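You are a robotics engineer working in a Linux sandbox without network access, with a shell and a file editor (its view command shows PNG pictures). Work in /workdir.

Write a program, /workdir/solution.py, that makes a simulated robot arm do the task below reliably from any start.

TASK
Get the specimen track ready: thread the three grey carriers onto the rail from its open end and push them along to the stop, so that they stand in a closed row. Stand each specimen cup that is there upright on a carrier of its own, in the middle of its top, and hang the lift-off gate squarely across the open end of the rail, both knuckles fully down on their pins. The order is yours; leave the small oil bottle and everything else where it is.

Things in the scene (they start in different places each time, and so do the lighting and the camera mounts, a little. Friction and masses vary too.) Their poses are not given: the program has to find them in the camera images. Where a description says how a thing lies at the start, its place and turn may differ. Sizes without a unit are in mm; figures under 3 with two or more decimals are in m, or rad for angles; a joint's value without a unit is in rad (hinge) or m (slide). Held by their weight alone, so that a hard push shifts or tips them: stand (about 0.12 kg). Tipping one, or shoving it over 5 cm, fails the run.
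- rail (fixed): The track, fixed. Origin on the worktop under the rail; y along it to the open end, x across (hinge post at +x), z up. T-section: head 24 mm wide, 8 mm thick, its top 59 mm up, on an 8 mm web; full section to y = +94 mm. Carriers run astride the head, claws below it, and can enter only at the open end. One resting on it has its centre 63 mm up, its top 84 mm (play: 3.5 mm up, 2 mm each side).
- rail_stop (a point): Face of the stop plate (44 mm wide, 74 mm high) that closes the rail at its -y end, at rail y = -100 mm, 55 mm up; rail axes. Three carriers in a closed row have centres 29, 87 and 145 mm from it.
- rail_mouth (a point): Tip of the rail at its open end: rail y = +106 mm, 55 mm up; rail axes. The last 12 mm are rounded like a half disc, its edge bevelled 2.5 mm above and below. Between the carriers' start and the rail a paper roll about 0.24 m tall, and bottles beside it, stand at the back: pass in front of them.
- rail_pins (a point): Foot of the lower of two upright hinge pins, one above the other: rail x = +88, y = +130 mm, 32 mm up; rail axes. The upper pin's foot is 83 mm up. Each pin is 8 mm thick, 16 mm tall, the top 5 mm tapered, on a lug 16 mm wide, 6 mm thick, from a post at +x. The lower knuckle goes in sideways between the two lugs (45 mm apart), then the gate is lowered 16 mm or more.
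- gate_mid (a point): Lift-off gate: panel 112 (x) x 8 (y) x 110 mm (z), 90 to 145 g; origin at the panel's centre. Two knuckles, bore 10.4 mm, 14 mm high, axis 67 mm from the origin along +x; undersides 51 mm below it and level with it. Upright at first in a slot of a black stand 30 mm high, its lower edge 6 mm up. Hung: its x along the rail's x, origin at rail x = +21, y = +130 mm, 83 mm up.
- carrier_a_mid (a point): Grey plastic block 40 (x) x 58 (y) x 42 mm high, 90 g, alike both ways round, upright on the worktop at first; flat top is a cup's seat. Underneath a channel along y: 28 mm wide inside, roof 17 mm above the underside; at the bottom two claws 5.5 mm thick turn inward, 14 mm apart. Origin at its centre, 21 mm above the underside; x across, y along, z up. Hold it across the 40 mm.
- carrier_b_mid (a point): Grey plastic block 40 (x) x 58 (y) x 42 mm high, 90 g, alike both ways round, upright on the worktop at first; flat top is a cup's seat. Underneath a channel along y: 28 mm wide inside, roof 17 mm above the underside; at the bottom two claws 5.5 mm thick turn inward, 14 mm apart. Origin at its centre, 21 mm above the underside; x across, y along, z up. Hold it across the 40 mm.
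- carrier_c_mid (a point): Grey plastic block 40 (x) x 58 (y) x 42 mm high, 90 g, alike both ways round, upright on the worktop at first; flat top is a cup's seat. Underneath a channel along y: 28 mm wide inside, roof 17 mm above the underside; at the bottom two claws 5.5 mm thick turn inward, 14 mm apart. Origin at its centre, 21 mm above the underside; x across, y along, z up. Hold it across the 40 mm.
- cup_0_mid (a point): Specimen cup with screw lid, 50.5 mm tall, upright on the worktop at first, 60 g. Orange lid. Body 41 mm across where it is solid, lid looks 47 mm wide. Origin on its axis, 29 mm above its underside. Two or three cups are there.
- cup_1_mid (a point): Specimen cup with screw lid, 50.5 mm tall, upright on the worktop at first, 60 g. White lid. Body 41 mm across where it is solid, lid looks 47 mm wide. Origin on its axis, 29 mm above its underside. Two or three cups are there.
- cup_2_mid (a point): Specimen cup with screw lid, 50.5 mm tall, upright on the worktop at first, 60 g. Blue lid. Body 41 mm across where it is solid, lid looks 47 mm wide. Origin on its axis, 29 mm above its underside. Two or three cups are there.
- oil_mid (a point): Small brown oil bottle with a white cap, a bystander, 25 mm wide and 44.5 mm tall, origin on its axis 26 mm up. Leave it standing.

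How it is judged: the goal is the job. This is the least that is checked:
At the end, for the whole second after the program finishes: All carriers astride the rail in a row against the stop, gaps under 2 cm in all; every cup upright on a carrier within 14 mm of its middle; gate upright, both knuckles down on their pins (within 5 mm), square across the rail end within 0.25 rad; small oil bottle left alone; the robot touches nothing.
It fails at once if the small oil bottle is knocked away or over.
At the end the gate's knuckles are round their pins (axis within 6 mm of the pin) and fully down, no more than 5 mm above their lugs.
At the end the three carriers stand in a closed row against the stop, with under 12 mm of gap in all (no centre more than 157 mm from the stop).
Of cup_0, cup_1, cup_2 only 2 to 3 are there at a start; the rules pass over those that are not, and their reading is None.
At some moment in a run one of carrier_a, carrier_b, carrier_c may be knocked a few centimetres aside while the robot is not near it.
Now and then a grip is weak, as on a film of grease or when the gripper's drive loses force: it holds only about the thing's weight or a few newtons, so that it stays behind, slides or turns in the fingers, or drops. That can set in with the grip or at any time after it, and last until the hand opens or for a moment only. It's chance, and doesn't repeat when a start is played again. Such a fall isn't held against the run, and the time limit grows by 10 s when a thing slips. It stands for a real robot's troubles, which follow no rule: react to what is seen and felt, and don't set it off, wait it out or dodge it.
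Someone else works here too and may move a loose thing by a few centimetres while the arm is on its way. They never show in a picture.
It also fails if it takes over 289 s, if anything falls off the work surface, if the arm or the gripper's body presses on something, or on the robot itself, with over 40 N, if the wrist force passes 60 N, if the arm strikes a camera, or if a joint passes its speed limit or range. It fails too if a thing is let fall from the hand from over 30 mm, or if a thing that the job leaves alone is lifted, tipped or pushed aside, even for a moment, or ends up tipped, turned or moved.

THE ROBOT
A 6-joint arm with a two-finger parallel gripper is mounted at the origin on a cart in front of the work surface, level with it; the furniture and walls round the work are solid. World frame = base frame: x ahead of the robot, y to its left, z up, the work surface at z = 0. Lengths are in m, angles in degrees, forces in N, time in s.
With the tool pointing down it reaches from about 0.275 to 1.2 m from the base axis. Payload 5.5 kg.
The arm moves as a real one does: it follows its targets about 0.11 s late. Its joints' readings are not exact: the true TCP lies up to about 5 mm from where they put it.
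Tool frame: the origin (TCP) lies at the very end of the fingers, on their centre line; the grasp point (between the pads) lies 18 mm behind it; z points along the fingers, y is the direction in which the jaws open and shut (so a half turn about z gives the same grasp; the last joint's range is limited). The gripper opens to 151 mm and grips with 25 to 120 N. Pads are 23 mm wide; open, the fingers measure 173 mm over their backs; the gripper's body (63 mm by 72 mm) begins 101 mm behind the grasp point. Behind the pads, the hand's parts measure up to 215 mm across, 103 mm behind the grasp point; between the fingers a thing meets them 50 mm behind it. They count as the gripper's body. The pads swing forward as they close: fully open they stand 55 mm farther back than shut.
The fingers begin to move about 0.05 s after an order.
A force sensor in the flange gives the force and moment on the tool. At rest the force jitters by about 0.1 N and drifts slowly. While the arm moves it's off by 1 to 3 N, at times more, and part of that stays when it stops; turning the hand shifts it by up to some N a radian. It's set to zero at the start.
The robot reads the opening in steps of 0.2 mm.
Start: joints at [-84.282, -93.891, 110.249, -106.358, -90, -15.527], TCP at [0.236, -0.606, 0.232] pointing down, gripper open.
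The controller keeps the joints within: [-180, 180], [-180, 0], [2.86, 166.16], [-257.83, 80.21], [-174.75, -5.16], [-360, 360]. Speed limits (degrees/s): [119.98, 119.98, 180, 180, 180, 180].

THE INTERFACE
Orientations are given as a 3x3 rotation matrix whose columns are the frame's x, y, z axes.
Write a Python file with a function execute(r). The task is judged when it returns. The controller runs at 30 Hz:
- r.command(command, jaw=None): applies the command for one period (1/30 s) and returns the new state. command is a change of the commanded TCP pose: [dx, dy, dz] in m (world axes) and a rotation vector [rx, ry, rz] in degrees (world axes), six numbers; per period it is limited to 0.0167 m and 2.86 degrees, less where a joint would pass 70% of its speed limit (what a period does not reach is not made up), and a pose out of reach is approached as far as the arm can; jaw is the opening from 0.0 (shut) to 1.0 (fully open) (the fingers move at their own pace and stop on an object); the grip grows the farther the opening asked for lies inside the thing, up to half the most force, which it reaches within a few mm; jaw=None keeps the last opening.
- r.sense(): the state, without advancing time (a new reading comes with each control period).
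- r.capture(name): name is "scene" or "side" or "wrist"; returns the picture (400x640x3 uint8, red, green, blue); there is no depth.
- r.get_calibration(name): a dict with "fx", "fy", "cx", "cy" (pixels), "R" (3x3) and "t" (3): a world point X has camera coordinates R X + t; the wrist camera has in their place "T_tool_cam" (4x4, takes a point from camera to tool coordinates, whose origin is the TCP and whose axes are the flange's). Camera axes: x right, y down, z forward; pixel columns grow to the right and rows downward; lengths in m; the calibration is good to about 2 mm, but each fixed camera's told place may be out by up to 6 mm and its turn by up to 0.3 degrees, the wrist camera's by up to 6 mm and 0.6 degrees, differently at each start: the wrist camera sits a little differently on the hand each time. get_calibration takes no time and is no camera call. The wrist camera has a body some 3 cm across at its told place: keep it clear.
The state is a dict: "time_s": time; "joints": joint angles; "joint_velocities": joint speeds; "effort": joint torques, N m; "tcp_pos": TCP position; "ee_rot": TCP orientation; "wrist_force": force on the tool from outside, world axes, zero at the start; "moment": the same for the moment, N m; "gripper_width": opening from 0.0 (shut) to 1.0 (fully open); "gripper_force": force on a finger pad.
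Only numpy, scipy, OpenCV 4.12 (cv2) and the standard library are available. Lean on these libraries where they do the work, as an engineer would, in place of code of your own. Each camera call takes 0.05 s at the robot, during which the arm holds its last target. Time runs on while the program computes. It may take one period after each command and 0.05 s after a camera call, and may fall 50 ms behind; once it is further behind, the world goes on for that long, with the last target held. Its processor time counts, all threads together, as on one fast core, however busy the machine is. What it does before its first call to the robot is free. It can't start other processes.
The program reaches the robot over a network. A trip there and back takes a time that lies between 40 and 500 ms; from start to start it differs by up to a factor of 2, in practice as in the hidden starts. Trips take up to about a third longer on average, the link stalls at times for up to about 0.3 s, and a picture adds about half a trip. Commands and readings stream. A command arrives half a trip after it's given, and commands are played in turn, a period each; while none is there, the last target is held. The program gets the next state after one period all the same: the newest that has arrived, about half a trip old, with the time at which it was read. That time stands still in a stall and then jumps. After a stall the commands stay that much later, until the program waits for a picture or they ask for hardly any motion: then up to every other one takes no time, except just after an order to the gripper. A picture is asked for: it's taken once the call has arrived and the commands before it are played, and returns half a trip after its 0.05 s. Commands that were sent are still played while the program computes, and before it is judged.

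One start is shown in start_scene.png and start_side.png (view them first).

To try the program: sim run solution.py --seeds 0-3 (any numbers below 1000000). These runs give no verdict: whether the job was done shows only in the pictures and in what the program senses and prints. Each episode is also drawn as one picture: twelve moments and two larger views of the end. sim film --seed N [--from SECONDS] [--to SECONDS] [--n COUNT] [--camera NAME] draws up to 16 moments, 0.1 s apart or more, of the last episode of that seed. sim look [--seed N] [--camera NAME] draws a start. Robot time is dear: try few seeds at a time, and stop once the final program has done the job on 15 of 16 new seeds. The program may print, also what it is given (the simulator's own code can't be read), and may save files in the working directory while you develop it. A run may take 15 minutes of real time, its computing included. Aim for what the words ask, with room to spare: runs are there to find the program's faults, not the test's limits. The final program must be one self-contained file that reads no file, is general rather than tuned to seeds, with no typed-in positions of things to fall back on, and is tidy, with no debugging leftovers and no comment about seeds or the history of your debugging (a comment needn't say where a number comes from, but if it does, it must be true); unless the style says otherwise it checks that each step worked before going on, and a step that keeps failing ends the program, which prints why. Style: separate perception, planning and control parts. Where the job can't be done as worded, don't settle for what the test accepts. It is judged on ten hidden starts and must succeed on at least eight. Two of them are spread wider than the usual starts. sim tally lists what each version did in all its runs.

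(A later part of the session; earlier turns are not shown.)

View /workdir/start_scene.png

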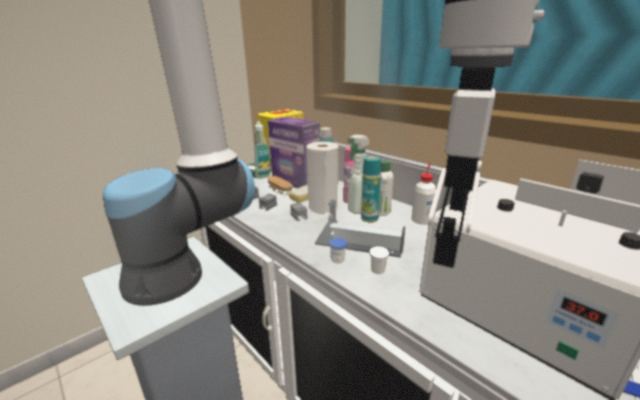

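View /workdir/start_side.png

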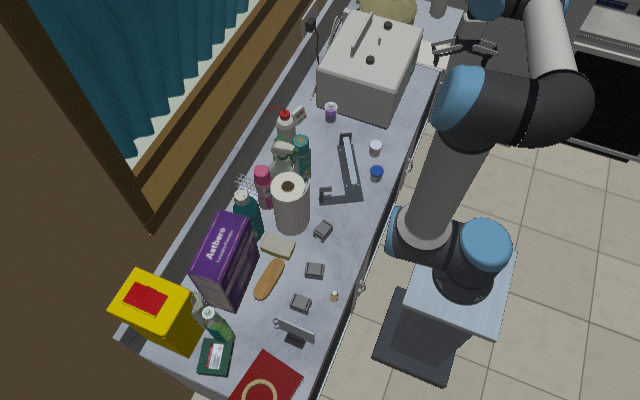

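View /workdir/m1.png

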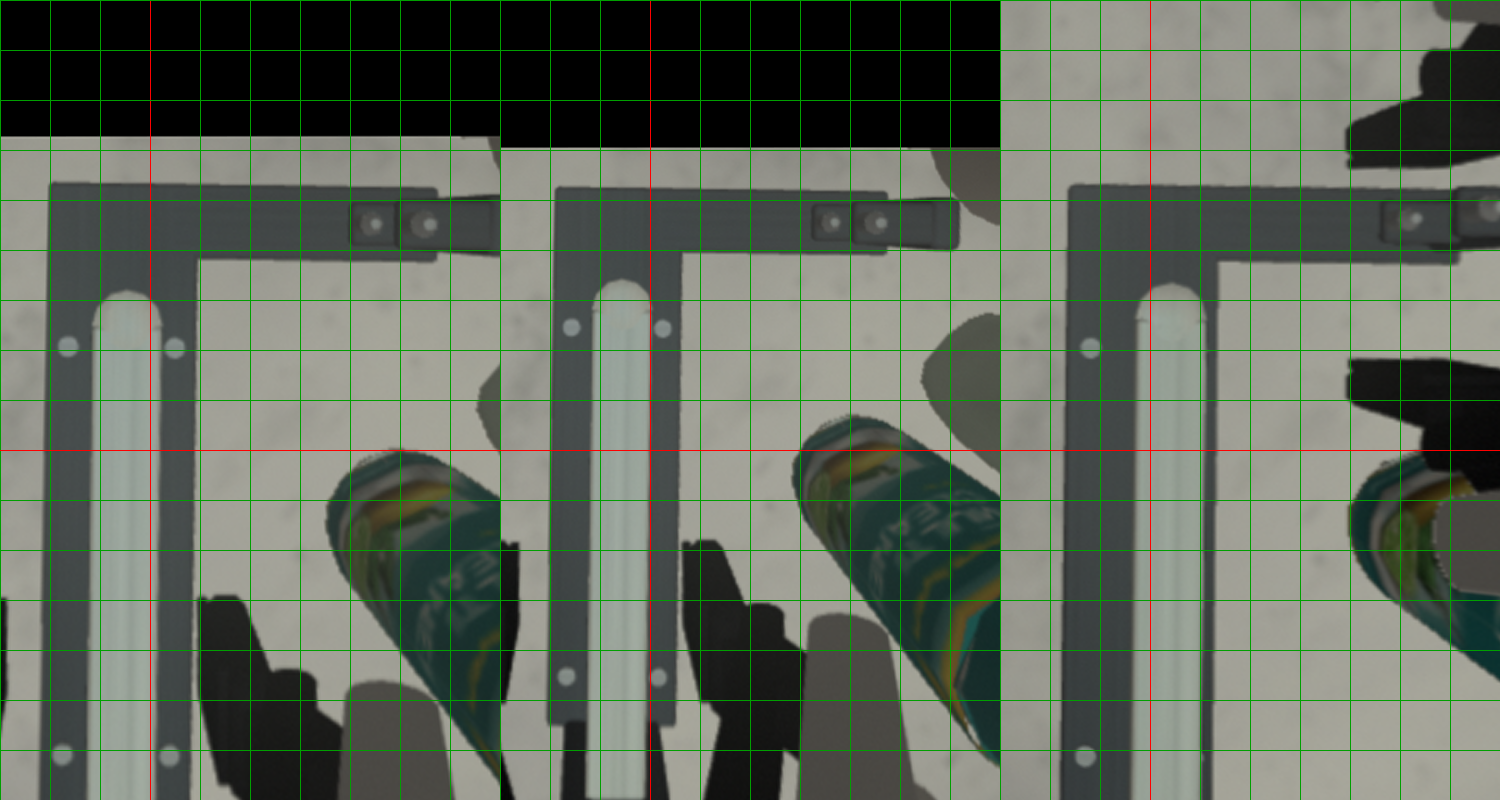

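```bash
cd /workdir; cat > t2.py <<'E'
import numpy as np, cv2, pickle
o=pickle.load(open('d/p1.pkl','rb'))
ims=[cv2.convertScaleAbs(o[i][0][190:400,:,::-1],alpha=2.0) for i in (13,14,16,18,19,20,21)]
cv2.imwrite('m1.png',cv2.resize(np.vstack([np.hstack(ims[0:2]),np.hstack(ims[2:4]),np.hstack(ims[4:6]),np.hstack([ims[6],ims[6]])]),None,fx=1.5,fy=1.5,interpolation=cv2.INTER_CUBIC))
for i in range(13,22):
    im,s,k=o[i]; g=im.max(2); m=g<42
    m[:195]=0
    n,l,st,c=cv2.connectedComponentsWithStats(m.astype('u1'))
    m=l==l[390,335]
    w=s['gripper_width']*.151
    L=m[:,:332];R=m[:,332:]
    tl=np.where(L.any(1))[0][0];tr=np.where(R.any(1))[0][0]
    print(round(w,4),tl,tr,np.where(L[tl+6])[0][[0,-1]],332+np.where(R[tr+6])[0][[0,-1]])
    T=k['T_tool_cam']; d=T[:3,:3]@[0,(tl-.5-k['cy'])/k['fy'],1]; print('  z from row',(T[:3,3]+d*(0.0115-T[0,3])/d[0])[2])
    gap=332+np.where(R[tr+6])[0][0]-np.where(L[tl+6])[0][-1]-1
    if gap>5: print('  from gap',T[:3,3]+T[:3,:3]@[0,(tl+6-k['cy'])/k['fy'],1]*k['fx']*w/gap)
E
python3 t2.py
```

View /workdir/m1.png

```text
0.0 206 206 [313 331] [332 349]
  z from row -0.008891484967065877
0.015 206 206 [300 317] [345 361]
  z from row -0.008891484967065516
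  from gap [ 0.01060421 -0.00597227 -0.0162042 ]
0.0301 207 207 [286 304] [358 375]
  z from row -0.010382871712679292
  from gap [ 0.00839209 -0.00596844 -0.01251893]
0.0407 208 208 [277 295] [367 384]
  z from row -0.01185644861567503
  from gap [ 0.00694915 -0.00596627 -0.01064062]
0.0604 210 210 [259 278] [384 402]
  z from row -0.014751433924336865
  from gap [ 0.00557507 -0.00596518 -0.01037005]
0.0755 212 212 [245 264] [398 416]
  z from row -0.017578889415591603
  from gap [ 0.00582707 -0.00596749 -0.01372932]
0.0905 215 216 [229 249] [413 432]
  z from row -0.021698534106471656
  from gap [ 0.00628216 -0.00597103 -0.01879278]
0.1208 226 226 [195 217] [446 468]
  z from row -0.03566374104342085
  from gap [ 0.00512314 -0.00597755 -0.0302156 ]
0.1509 250 250 [138 171] [493 520]
  z from row -0.06104239457797725
  from gap [ 0.00530193 -0.00599417 -0.05602882]
```

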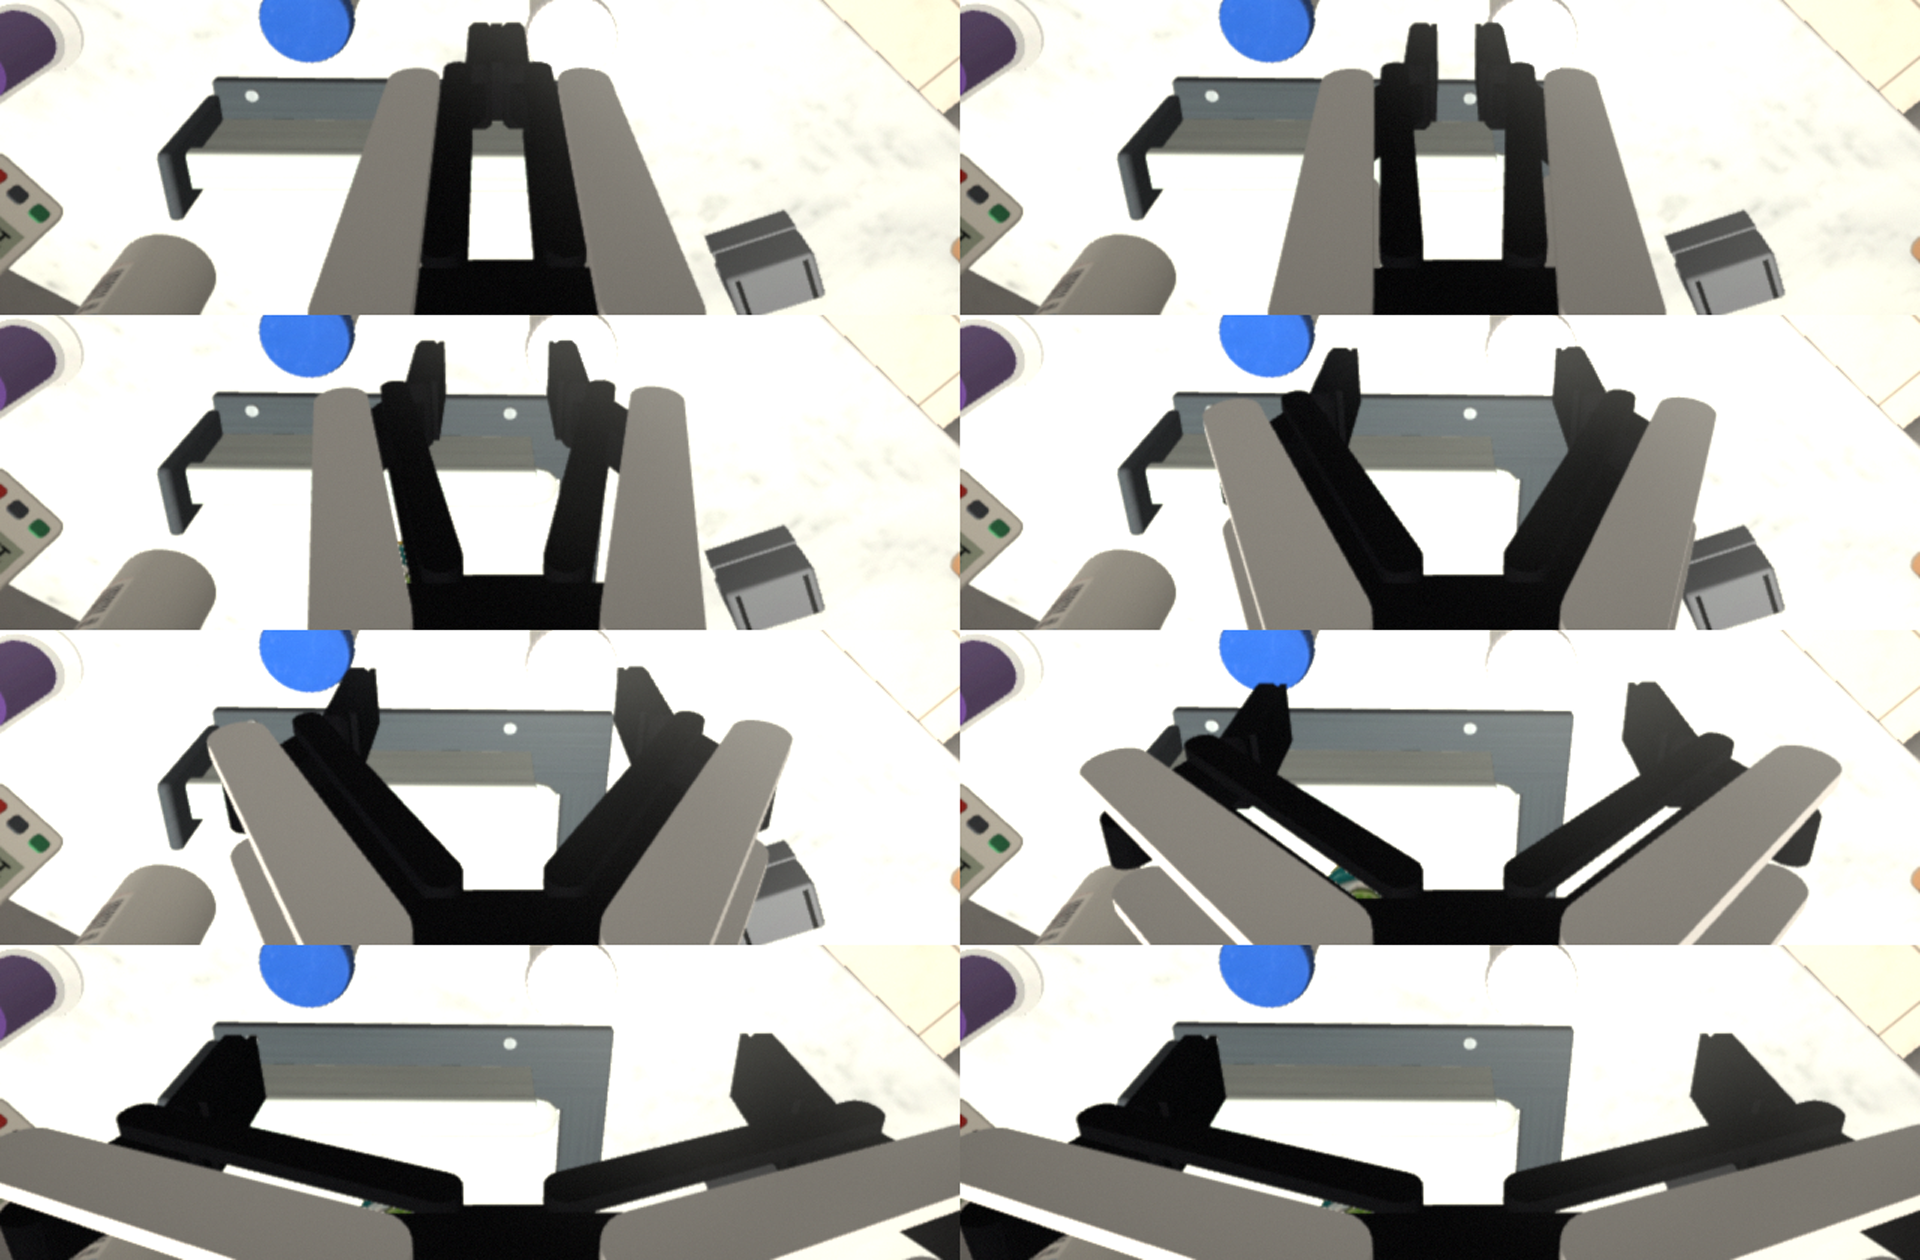

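```bash
cd /workdir; cat > t3.py <<'E'
# multi-view bundle on screw heads and pin tips, to check the camera model
import numpy as np, cv2, pickle
from scipy.optimize import least_squares
from scipy.spatial.transform import Rotation as Rot
np.set_printoptions(precision=2,suppress=True,linewidth=150)
o=pickle.load(open('d/p1.pkl','rb'))
def SE(v):
    T=np.eye(4);T[:3,:3]=Rot.from_rotvec(v[3:]).as_matrix();T[:3,3]=v[:3];return T
def fk(q):
    d=[.1807,0,0,.17415,.11985,.11655];a=[0,-.6127,-.57155,0,0,0];al=[np.pi/2,0,0,np.pi/2,-np.pi/2,0]
    T=np.eye(4)
    for i in range(6): T=T@SE(np.r_[0,0,d[i],0,0,q[i]])@SE(np.r_[a[i],0,0,al[i],0,0])
    return T
def tool(s):
    T=np.eye(4);T[:3,:3]=s['ee_rot'];T[:3,3]=s['tcp_pos'];return T
B=SE(np.r_[0,0,0,0,0,np.pi])
for i in (0,5,11): print(np.linalg.inv(B@fk(np.radians(o[i][1]['joints'])))@tool(o[i][1])*1000)
def pts(p): return np.array([[-p[0],p[1],p[3]],[p[0],p[1],p[3]],[-p[0],p[2],p[3]],[p[0],p[2],p[3]],[88,130,48],[88,130,99]])/1000
def proj(i,P,rail,cam):
    im,s,k=o[i];T=np.linalg.inv(tool(s)@k['T_tool_cam']@SE(cam))@SE(np.r_[rail[:2],rail[3],0,0,rail[2]])
    X=P@T[:3,:3].T+T[:3,3];return np.c_[k['fx']*X[:,0]/X[:,2]+k['cx'],k['fy']*X[:,1]/X[:,2]+k['cy']]
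y=np.radians(39.3);c=np.array([.53,-.205])+np.array([[.766,-.643],[.643,.766]])@[-.0125,-.038]
x=np.r_[c,y,0,np.zeros(6),21.5,79,-84,7]
obs=[]
for i in (0,1,2,7,8,9,10,11,12,13):
    g=cv2.cvtColor(o[i][0],cv2.COLOR_RGB2GRAY).astype('f4');u=proj(i,pts(x[10:]),x[:4],x[4:10])
    for j,p in enumerate(u):
        s=2.5 if j<4 else 1.2
        D=cv2.GaussianBlur(g,(0,0),s)-cv2.GaussianBlur(g,(0,0),s*1.6)
        a,b=np.round(p).astype(int);R=11
        if not(R<a<639-R and R<b<399-R): continue
        W=D[b-R:b+R+1,a-R:a+R+1];v,w=np.unravel_index(W.argmax(),W.shape)
        a+=w-R;b+=v-R
        r=7 if j<4 else 3
        W=g[b-r:b+r+1,a-r:a+r+1];
        if W.size!=(2*r+1)**2: continue
        W=np.clip(W-(g[b,a]*.6+.4*np.median(W[0])),0,None);m=cv2.moments(W)
        if m['m00']>0: obs.append((i,j,a-r+m['m10']/m['m00'],b-r+m['m01']/m['m00']))
def res(x): return np.r_[np.concatenate([proj(i,pts(x[10:]),x[:4],x[4:10])[j]-(u,v) for i,j,u,v in obs]),x[3]/.003,x[4:7]/.01,x[7:10]/.02]
for f in (4,1.5,.4): x=least_squares(res,x,loss='cauchy',f_scale=f,x_scale=np.r_[[.001]*10,[1]*4]).x
print(x[:10]*1000,x[10:]);r=res(x)[:-7].reshape(-1,2)
for a,b in zip(obs,r): print(a[:2],b)
E
python3 t3.py
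```

```text
[[    0.    1000.       0.       0.27]
 [-1000.       0.      -0.      -0.44]
 [   -0.      -0.    1000.     282.55]
 [    0.       0.       0.    1000.  ]]
[[    0.    1000.      -0.      -0.2 ]
 [-1000.       0.      -0.      -0.49]
 [   -0.       0.    1000.     282.47]
 [    0.       0.       0.    1000.  ]]
[[    0.    1000.       0.       0.23]
 [-1000.       0.       0.       0.43]
 [    0.      -0.    1000.     282.43]
 [    0.       0.       0.    1000.  ]]
[ 544.54 -237.82  672.31    0.15    8.17   -4.12    1.02   -0.91  -13.65   10.93] [ 20.67  79.68 -81.62   9.81]
(0, 0) [ 2.95 -0.1 ]
(0, 1) [-3.43 10.58]
(0, 2) [2.97 0.85]
(0, 3) [13.52 -2.35]
(0, 4) [ 3.53 -0.06]
(0, 5) [-4.22  6.09]
(1, 0) [5.34 2.12]
(1, 1) [15.91  5.79]
(1, 2) [-1.42 18.6 ]
(1, 3) [-0.26 14.21]
(1, 4) [-0.71 -6.25]
(1, 5) [-9.   10.38]
(2, 4) [-0.15  8.8 ]
(2, 5) [-4.55 -3.64]
(7, 0) [2.87 0.06]
(7, 1) [ 0.96 -1.68]
(7, 2) [ 5.17 -0.31]
(7, 3) [-2.82 14.37]
(7, 4) [-4.2  2.3]
(7, 5) [13.81 -2.02]
(8, 0) [ 0.92 -0.14]
(8, 1) [0.24 0.05]
(8, 2) [-5.54  0.07]
(8, 3) [-13.33  -8.19]
(8, 4) [-2.36 -5.51]
(8, 5) [-0.15 -0.24]
(9, 0) [-0.02  0.08]
(9, 1) [0.12 0.29]
(9, 2) [0.46 0.67]
(9, 3) [-12.05   6.1 ]
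(9, 4) [ 0.06 -0.53]
(9, 5) [-0.88  0.08]
(10, 0) [-0.1  -0.33]
(10, 1) [-9.39  4.08]
(10, 2) [-0.04 -0.06]
(10, 3) [-8.96  1.12]
(10, 4) [0.28 0.  ]
(10, 5) [-0.79  0.37]
(11, 0) [-0.05 -0.17]
(11, 1) [0.04 0.2 ]
(11, 4) [-11.76  -3.92]
(11, 5) [-16.48  17.13]
(12, 0) [0.88 0.64]
(12, 1) [ 8.44 -5.67]
(12, 2) [ 0.18 -0.07]
(12, 3) [14.41 -6.33]
(12, 4) [-8.72 14.6 ]
(13, 0) [ 7.3  21.83]
(13, 1) [-4.37 -5.77]
(13, 2) [ 0.19 -0.05]
(13, 3) [14.42 -6.33]
(13, 4) [-1.13 13.05]
```

```bash
cd /workdir; cat > part_geo.py <<'E'
import cv2
import numpy as np
from scipy.spatial.transform import Rotation

MM = 1e-3
DEG = np.pi / 180


# ======================================================================================
# Geometry
# ======================================================================================

def pose(x=0.0, y=0.0, z=0.0, yaw=0.0):
    """Upright pose as a 4x4 matrix."""
    c, s = np.cos(yaw), np.sin(yaw)
    return np.array([[c, -s, 0, x], [s, c, 0, y], [0, 0, 1, z], [0, 0, 0, 1.0]])


def hand_pose(x, y, z, yaw):
    """Tool pointing down; its x axis, the side the camera is on, points along yaw."""
    return pose(x, y, z, yaw) @ np.diag([1.0, -1, -1, 1])


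def twist(v):
    """Pose from a shift and a rotation vector."""
    T = np.eye(4)
    T[:3, :3] = cv2.Rodrigues(np.asarray(v[3:6], float))[0]
    T[:3, 3] = v[:3]
    return T


def untwist(T):
    return np.r_[T[:3, 3], Rotation.from_matrix(T[:3, :3]).as_rotvec()]


def inv(T):
    out = np.eye(4)
    out[:3, :3] = T[:3, :3].T
    out[:3, 3] = -T[:3, :3].T @ T[:3, 3]
    return out


def apply(T, points):
    return np.asarray(points) @ T[:3, :3].T + T[:3, 3]


def shifted(T, shift):
    """T moved by a shift in world axes."""
    out = T.copy()
    out[:3, 3] += shift
    return out


def yaw_of(T):
    return np.arctan2(T[1, 0], T[0, 0])


def wrap(angle):
    return (angle + np.pi) % (2 * np.pi) - np.pi


def gap(A, B):
    """Horizontal distance between two poses."""
    return np.linalg.norm(A[:2, 3] - B[:2, 3])


def box_corners(x, y, z):
    return np.array([[a, b, c] for a in x for b in y for c in z])


E
cat > t4.py <<'E'
exec(open('part_geo.py').read())
import pickle
from scipy.optimize import least_squares
np.set_printoptions(precision=2,suppress=True,linewidth=150)
def setback(w): return .08-np.sqrt(.08**2-(w/2)**2)
def hand_hulls(w):
    h,s=w/2,setback(w);out=[]
    for k in (1,-1):
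        out.append(box_corners((-.0115,.0115),(k*h,k*(h+.012)),(-s,-s-.045)))
        out.append(np.r_[box_corners((-.018,.018),(k*(h+.005),k*(h+.036)),(-s-.04,-s-.06)),box_corners((-.02,.02),(k*.005,k*.042),(-.125,-.14))])
    out.append(box_corners((-.03,.03),(-.04,.04),(-.115,-.15)))
    return out
class View:
    def __init__(s,im,st,k):
        s.rgb=im;s.g=cv2.GaussianBlur(cv2.cvtColor(im,cv2.COLOR_RGB2GRAY).astype('f4'),(0,0),.6)
        s.T=np.eye(4);s.T[:3,:3]=st['ee_rot'];s.T[:3,3]=st['tcp_pos'];s.k=k;s.w=st['gripper_width']*.151;s.q=np.radians(st['joints'])
        s.free=np.ones((400,640),'u1')
        for h in hand_hulls(s.w): cv2.fillConvexPoly(s.free,cv2.convexHull(s.px(apply(inv(k['T_tool_cam']),h)).astype('i4')),0)
        s.free=cv2.erode(s.free,np.ones((19,19)),borderValue=0,borderType=cv2.BORDER_CONSTANT)
    def px(s,X): return X[:,:2]/X[:,2:]*s.k['fx']+(s.k['cx'],s.k['cy'])
# rows: point, outward normal, other z, polarity (+1 outside brighter)
def seg(a,b,z,zlow,pol,n):
    a,b=np.array(a,float),np.array(b,float);u=(np.arange(n)+.5)/n;d=(b-a)/np.linalg.norm(b-a)
    return np.c_[a+u[:,None]*(b-a),np.tile([z,d[1],-d[0],zlow,pol],(n,1))]
def arc(c,r,z,zlow,pol,n,a0=0,a1=2*np.pi):
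    a=a0+(a1-a0)*(np.arange(n)+.5)/n;N=np.c_[np.cos(a),np.sin(a)]
    return np.c_[c+r*N,np.full(n,z),N,np.full(n,zlow),np.full(n,pol)]
def rail(p):
    hw,y0,y1,y2,x2,t,sx,sy1,sy0,sz,sr,hh,pr=p
    e=[seg((-hw,y1-3),(-hw,y0+3),t,0,1,30),seg((x2-30,y1),(-hw+3,y1),t,0,1,20),seg((hw+3,y2),(x2-40,y2),t,0,1,10),seg((hw,y0+3),(hw,y2-3),t,0,1,25),seg((x2,y2+3),(x2,y1-3),t,0,1,4),
      seg((-hw+1,y0),(-23,y0),t,0,1,2),seg((23,y0),(hw-1,y0),t,0,1,2),
      seg((-hh,90),(-hh,-90),58,58,-1,20),seg((hh,-90),(hh,90),58,58,-1,20),arc((0,94),hh,56,56,-1,8,0,np.pi)]
    for x in(-sx,sx):
        for y in(sy0,sy1): e.append(arc((x,y),sr,sz,sz,-1,8))
    for z in(48,99): e.append(arc((88,130),pr,z,z,-1,8))
    return np.vstack(e)
RB=np.array([[-12,-100,51,12,104,59],[-4,-100,6,4,94,51],[-22,-108,6,22,-100,74],[80,122,77,120,138,83],[80,122,26,120,138,32],[110,121,6,122,139,86]])*MM
def place(E,C):
    P=E[:,:3]*MM;N=np.c_[E[:,3:5],np.zeros(len(E))]
    f=((C-P)*N).sum(1)>0;P[f,2]=E[f,5]*MM
    return P,N
def hidden(P,C,B):
    if not len(B): return np.zeros(len(P),bool)
    d=C-P;L=np.linalg.norm(d,axis=1,keepdims=True);d=d/L+1e-9
    a=(B[None,:,:3]-.001-P[:,None])/d[:,None];b=(B[None,:,3:]+.001-P[:,None])/d[:,None]
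    t0=np.minimum(a,b).max(2);t1=np.maximum(a,b).min(2)
    return ((t0<t1)&(t0>.002)).any(1)
def search(v,Tco,E,B,R):
    C=inv(Tco)[:3,3];P,N=place(E,C);u=v.px(apply(Tco,P));t=v.px(apply(Tco,P+np.cross([0,0,1],N)*1e-4))-u;t/=np.linalg.norm(t,axis=1,keepdims=True)
    n=np.c_[t[:,1],-t[:,0]];n*=np.sign((n*(v.px(apply(Tco,P+N*1e-4))-u)).sum(1))[:,None]
    ui=np.clip(u,0,(639,399)).astype(int);ok=(v.free[ui[:,1],ui[:,0]]>0)&~hidden(P,C,B)
    s=np.arange(-R-1,R+1.1,.5);S=(u[:,None]+s[None,:,None]*n[:,None]).astype('f4')
    I=cv2.remap(v.g,S[...,0],S[...,1],cv2.INTER_CUBIC);G=(I[:,2:]-I[:,:-2])*E[:,6:7];s=s[1:-1]
    pk=(G[:,1:-1]>=G[:,2:])&(G[:,1:-1]>=G[:,:-2]);k=(np.where(pk,G[:,1:-1],0)*np.exp(-.5*(s[1:-1]/R)**2)).argmax(1)+1;i=np.arange(len(k))
    a,b,c=G[i,k-1],G[i,k],G[i,k+1];ok&=(b>4)&pk[i,k-1]
    d=s[k]+.25*(a-c)/np.minimum(a-2*b+c,-1e-6)
    return ok,u+d[:,None]*n,n
def axes(q):
    d=[.1807,0,0,.17415,.11985,.11655];a=[0,-.6127,-.57155,0,0,0];al=[np.pi/2,0,0,np.pi/2,-np.pi/2,0]
    T=pose(yaw=np.pi)
    for i in range(6): T=T@pose(0,0,d[i],q[i])@twist([a[i],0,0,al[i],0,0])
    return T
def corr(v,dq): return axes(v.q+np.r_[0,dq,0])@inv(axes(v.q))@v.T
def show(V,f,name,E,B):
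    out=[]
    for i,v in enumerate(V):
        im=cv2.resize(v.rgb[:,:,::-1]*1,None,fx=1.5,fy=1.5,interpolation=cv2.INTER_CUBIC);T=f(i);ok,q,n=search(v,T,E,B,2);u=v.px(apply(T,place(E,inv(T)[:3,3])[0]))
        for p,k in zip(u,ok): cv2.circle(im,tuple(np.round((p+.5)*1.5-.5).astype(int).tolist()),1,(0,255,0) if k else (0,0,255),-1)
        out.append(im)
    cv2.imwrite(name,np.vstack([np.hstack(out[:2]),np.hstack(out[2:4])]))
if __name__=='__main__':
  o=pickle.load(open('d/p1.pkl','rb'))
  V=[View(*o[i]) for i in (0,1,2,7,8,9,10,11,12,21)]
  p0=np.array([30,-108,145,115,125,6,21.5,79,-84,7,4,12,2.])
  for sq in (1e-6,.004):
    x=np.r_[.5445,-.2420,0,39.3*DEG,np.zeros(10),p0]
    def Tco(x,i): return inv(corr(V[i],x[10:14])@V[i].k['T_tool_cam']@twist(x[4:10]))@pose(*x[:4])
    for R,fs in ((14,5),(10,3),(6,2),(4,1),(2,.5),(2,.3)):
        M=[search(v,Tco(x,i),rail(x[14:]),RB,R) for i,v in enumerate(V)]
        def parts(x):
            E=rail(x[14:]);r=[]
            for i,(ok,q,n) in enumerate(M):
                T=Tco(x,i);r.append(((V[i].px(apply(T,place(E,inv(T)[:3,3])[0]))-q)*n).sum(1)[ok])
            return r
        res=lambda x:np.r_[np.concatenate(parts(x)),x[2]/.003,x[4:7]/.004,x[7:10]/.008,x[10:14]/sq,(x[14:]-p0)/(3 if R<8 else .1)]
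        x=least_squares(res,x,loss='cauchy',f_scale=fs,x_scale=np.r_[[.001]*14,[1]*len(p0)],max_nfev=15).x
    print(x[:14]*1000,x[14:]);print(np.array([np.median(abs(r))*1.48 for r in parts(x)]))
  show([V[i] for i in (0,4,6,7)],lambda i:Tco(x,(0,4,6,7)[i]),'m1.png',rail(x[14:]),RB)
  np.save('d/x1.npy',x)
E
time python3 t4.py
```

View /workdir/m1.png

```text
[ 545.12 -237.29    0.31  677.17    2.32   -2.1     0.36    4.8     3.69    9.23    0.      0.      0.      0.  ] [  30.08 -105.68  144.76  114.8   127.26    5.62   21.16   79.65  -80.71    9.44    3.92   11.63    1.75]
[0.45 0.21 0.41 0.25 0.26 0.21 0.24 0.32 0.45 0.18]
[ 545.24 -234.18    0.16  681.02    3.7    -2.03    0.11    4.51    0.52    3.53    0.78   -0.11    3.75    4.18] [  29.97 -104.89  144.84  115.08  125.89    6.05   21.02   79.85  -80.28    9.16    3.94   11.64    1.8 ]
[0.2  0.13 0.2  0.17 0.11 0.15 0.2  0.15 0.27 0.55]

real	0m7.221s
user	0m25.927s
sys	0m0.091s
```

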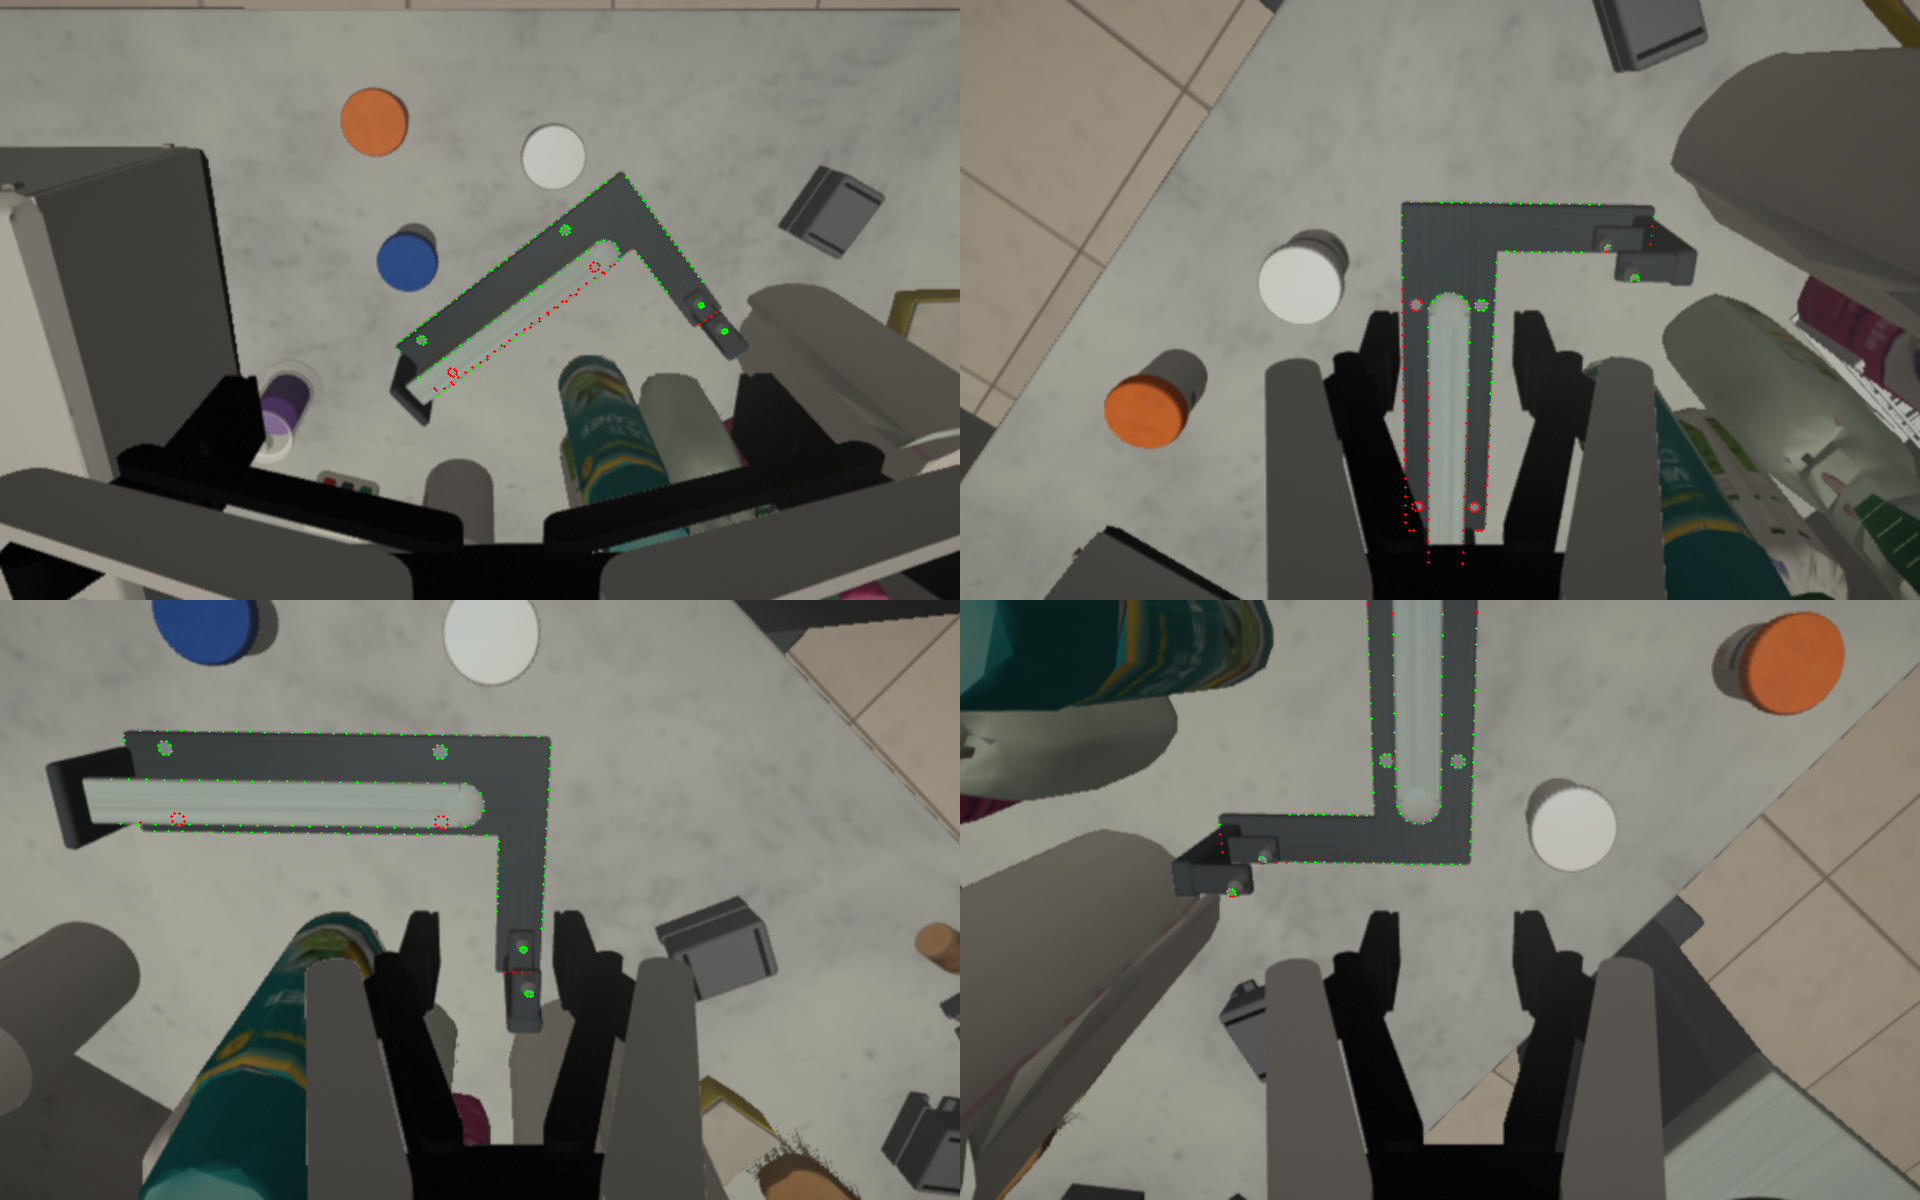

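```bash
cd /workdir; cat > p2.py <<'E'
import numpy as np, cv2, pickle, os
def execute(r):
    s=r.sense(); cur=np.r_[s['tcp_pos'],-68.755]
    out=[]
    def go(*ts,jaw=None):
        nonlocal cur
        P=[cur]
        for t in ts:
            t=np.array(t,float);d=t-P[-1];n=int(max(np.linalg.norm(d[:3])/0.3,abs(d[3])/75,0.1)*30)+1
            P+=list(np.linspace(P[-1],t,n+1)[1:])
        D=np.diff(P,axis=0);k=np.hanning(16)[1:-1];k/=k.sum()
        D=np.stack([np.convolve(D[:,i],k) for i in range(4)],1)
        for d in D: s=r.command([*d[:3],0,0,d[3]],jaw)
        cur=t
        for i in range(8): s=r.command([0]*6,jaw)
        im=r.capture('wrist'); s=r.sense()
        print(round(s['time_s'],2),np.round((s['tcp_pos']-cur[:3])*1000,2),np.round(abs(s['joint_velocities']).max(),2))
        out.append((im,s,r.get_calibration('wrist')))
    go([0.28,-0.55,0.28,-69],[0.42,-0.30,0.28,-60])
    go([0.46,-0.20,0.2,20])
    go([0.47,-0.12,0.18,-70])
    go([0.50,-0.27,0.28,-170])
    go([0.46,0.03,0.28,-180])
    go([0.46,0.30,0.28,-180])
    go([0.44,0.40,0.18,-90],jaw=.3)
    go([0.44,0.37,0.17,0],jaw=.3)
    n=len([f for f in os.listdir('/workdir/d') if f.startswith('s')and f.endswith('pkl')])
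    pickle.dump(out,open('/workdir/d/s%d.pkl'%int(out[0][2]['cx']*1000%1000),'wb'))
E
sim run p2.py --seeds 10-13;sim run p2.py --seeds 15;sim run p2.py --seeds 23;sim run p2.py --seeds 16 ; ls d
python3 -c "
import cv2,numpy as np,pickle,glob
R=[]
for f in sorted(glob.glob('d/s*.pkl')):
  o=pickle.load(open(f,'rb'));R.append(np.hstack([cv2.resize(o[i][0][:,:,::-1],None,fx=.75,fy=.75,interpolation=cv2.INTER_AREA) for i in (0,3,5,7)]))
cv2.imwrite('m1.png',np.vstack(R[:4]));cv2.imwrite('m2.png',np.vstack(R[4:]))
"
```

View /workdir/m1.png

View /workdir/m2.png

```text
seed 10: ran (17.91 s)
  peaks (forces smoothed over 0.04 s; joint_speed as a share of its limit): {'wrist_N': 4.05, 'joint_speed': 0.44}; upsets: ['carrier_b knocked at 14.6 s']
  printed:
    2.11 [0.01 0.02 0.01] 0.1
    4.09 [-0.  0.  0.] 0.13
    6.28 [0.   0.   0.01] 0.22
    8.52 [ 0.   -0.01  0.  ] 0.12
    10.45 [-0.  0.  0.] 0.1
    12.32 [-0.02  0.01 -0.01] 0.15
    14.44 [-0.01 -0.   -0.  ] 0.12
    16.57 [-0.    0.    0.01] 0.12
seed 11: ran (18.11 s)
  peaks (forces smoothed over 0.04 s; joint_speed as a share of its limit): {'wrist_N': 1.95, 'joint_speed': 0.44}
  printed:
    2.12 [0.   0.01 0.  ] 0.2
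    4.22 [-0.01  0.01 -0.  ] 0.2
    6.39 [-0.01  0.01 -0.01] 0.11
    8.68 [-0.01  0.01 -0.01] 0.22
    10.62 [-0.01  0.02 -0.  ] 0.11
    12.47 [-0.01  0.01 -0.01] 0.2
    14.61 [-0.02  0.01 -0.02] 0.15
    16.76 [-0.01  0.01 -0.01] 0.13
seed 12: ran (18.43 s)
  peaks (forces smoothed over 0.04 s; joint_speed as a share of its limit): {'wrist_N': 2.15, 'joint_speed': 0.44}; upsets: ['carrier_a knocked at 13.6 s']
  printed:
    2.14 [-0.    0.01  0.  ] 0.16
    4.27 [0.   0.01 0.  ] 0.18
    6.44 [-0.01  0.   -0.  ] 0.18
    8.76 [-0.01 -0.01 -0.  ] 0.15
    10.77 [-0.    0.01 -0.  ] 0.22
    12.68 [-0.01  0.01  0.  ] 0.11
    14.88 [-0.01  0.   -0.01] 0.09
    17.07 [-0.01  0.   -0.  ] 0.16
seed 13: ran (17.76 s)
  peaks (forces smoothed over 0.04 s; joint_speed as a share of its limit): {'wrist_N': 3.66, 'joint_speed': 0.44}; upsets: ['carrier_a was moved 32 mm at 15.7 s']
  printed:
    2.1 [0. 0. 0.] 0.17
    4.08 [-0.01  0.   -0.  ] 0.26
    6.19 [-0.  0.  0.] 0.14
    8.43 [ 0.   -0.02 -0.  ] 0.3
    10.33 [-0.    0.01  0.  ] 0.11
    12.15 [-0.01  0.   -0.01] 0.12
    14.32 [-0.02 -0.   -0.01] 0.16
    16.42 [-0.01 -0.    0.  ] 0.23
seed 10 drawn, picture: /workdir/pics/film_6_10.png
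seed 11 drawn, picture: /workdir/pics/film_6_11.png
seed 12 drawn, picture: /workdir/pics/film_6_12.png
seed 13 drawn, picture: /workdir/pics/film_6_13.png
4 run
seed 15: ran (17.97 s)
  peaks (forces smoothed over 0.04 s; joint_speed as a share of its limit): {'wrist_N': 4.02, 'joint_speed': 0.44}
  printed:
    2.12 [ 0.01  0.01 -0.  ] 0.18
    4.1 [-0.    0.01 -0.  ] 0.21
    6.23 [0.   0.01 0.  ] 0.18
    8.6 [ 0.   -0.01 -0.01] 0.35
    10.58 [-0.    0.02  0.01] 0.23
    12.4 [-0.02  0.01 -0.01] 0.24
    14.51 [-0.    0.   -0.01] 0.18
    16.63 [-0.  0. -0.] 0.14
seed 15 drawn, picture: /workdir/pics/film_7_15.png
1 run
seed 23: ran (18.05 s)
  peaks (forces smoothed over 0.04 s; joint_speed as a share of its limit): {'wrist_N': 2.04, 'joint_speed': 0.44}; upsets: ['carrier_a was moved 27 mm at 5.5 s']
  printed:
    2.12 [0.   0.01 0.  ] 0.2
    4.14 [-0.  0. -0.] 0.1
    6.28 [-0.    0.01 -0.01] 0.2
    8.62 [-0.01 -0.01 -0.01] 0.09
    10.55 [-0.  0.  0.] 0.15
    12.38 [-0.01  0.01 -0.01] 0.15
    14.57 [-0.02  0.   -0.02] 0.17
    16.71 [-0.01  0.01 -0.01] 0.18
seed 23 drawn, picture: /workdir/pics/film_8_23.png
1 run
seed 16: ran (17.73 s)
  peaks (forces smoothed over 0.04 s; joint_speed as a share of its limit): {'wrist_N': 3.89, 'joint_speed': 0.44}
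  printed:
    2.12 [0.   0.01 0.01] 0.18
    4.1 [-0.  0.  0.] 0.11
    6.2 [-0.    0.    0.01] 0.18
    8.44 [ 0. -0.  0.] 0.08
    10.34 [-0.01  0.02  0.02] 0.13
    12.17 [-0.01  0.01  0.  ] 0.11
    14.26 [-0.02  0.   -0.01] 0.15
    16.4 [-0.01 -0.01  0.  ] 0.21
seed 16 drawn, picture: /workdir/pics/film_9_16.png
1 run
p0.pkl
p1.pkl
s677.pkl
shut.png
x1.npy
Traceback (most recent call last):
  File "<string>", line 6, in <module>
    cv2.imwrite('m1.png',np.vstack(R[:4]));cv2.imwrite('m2.png',np.vstack(R[4:]))
                                                                ~~~~~~~~~^^^^^^^
ValueError: need at least one array to concatenate
```

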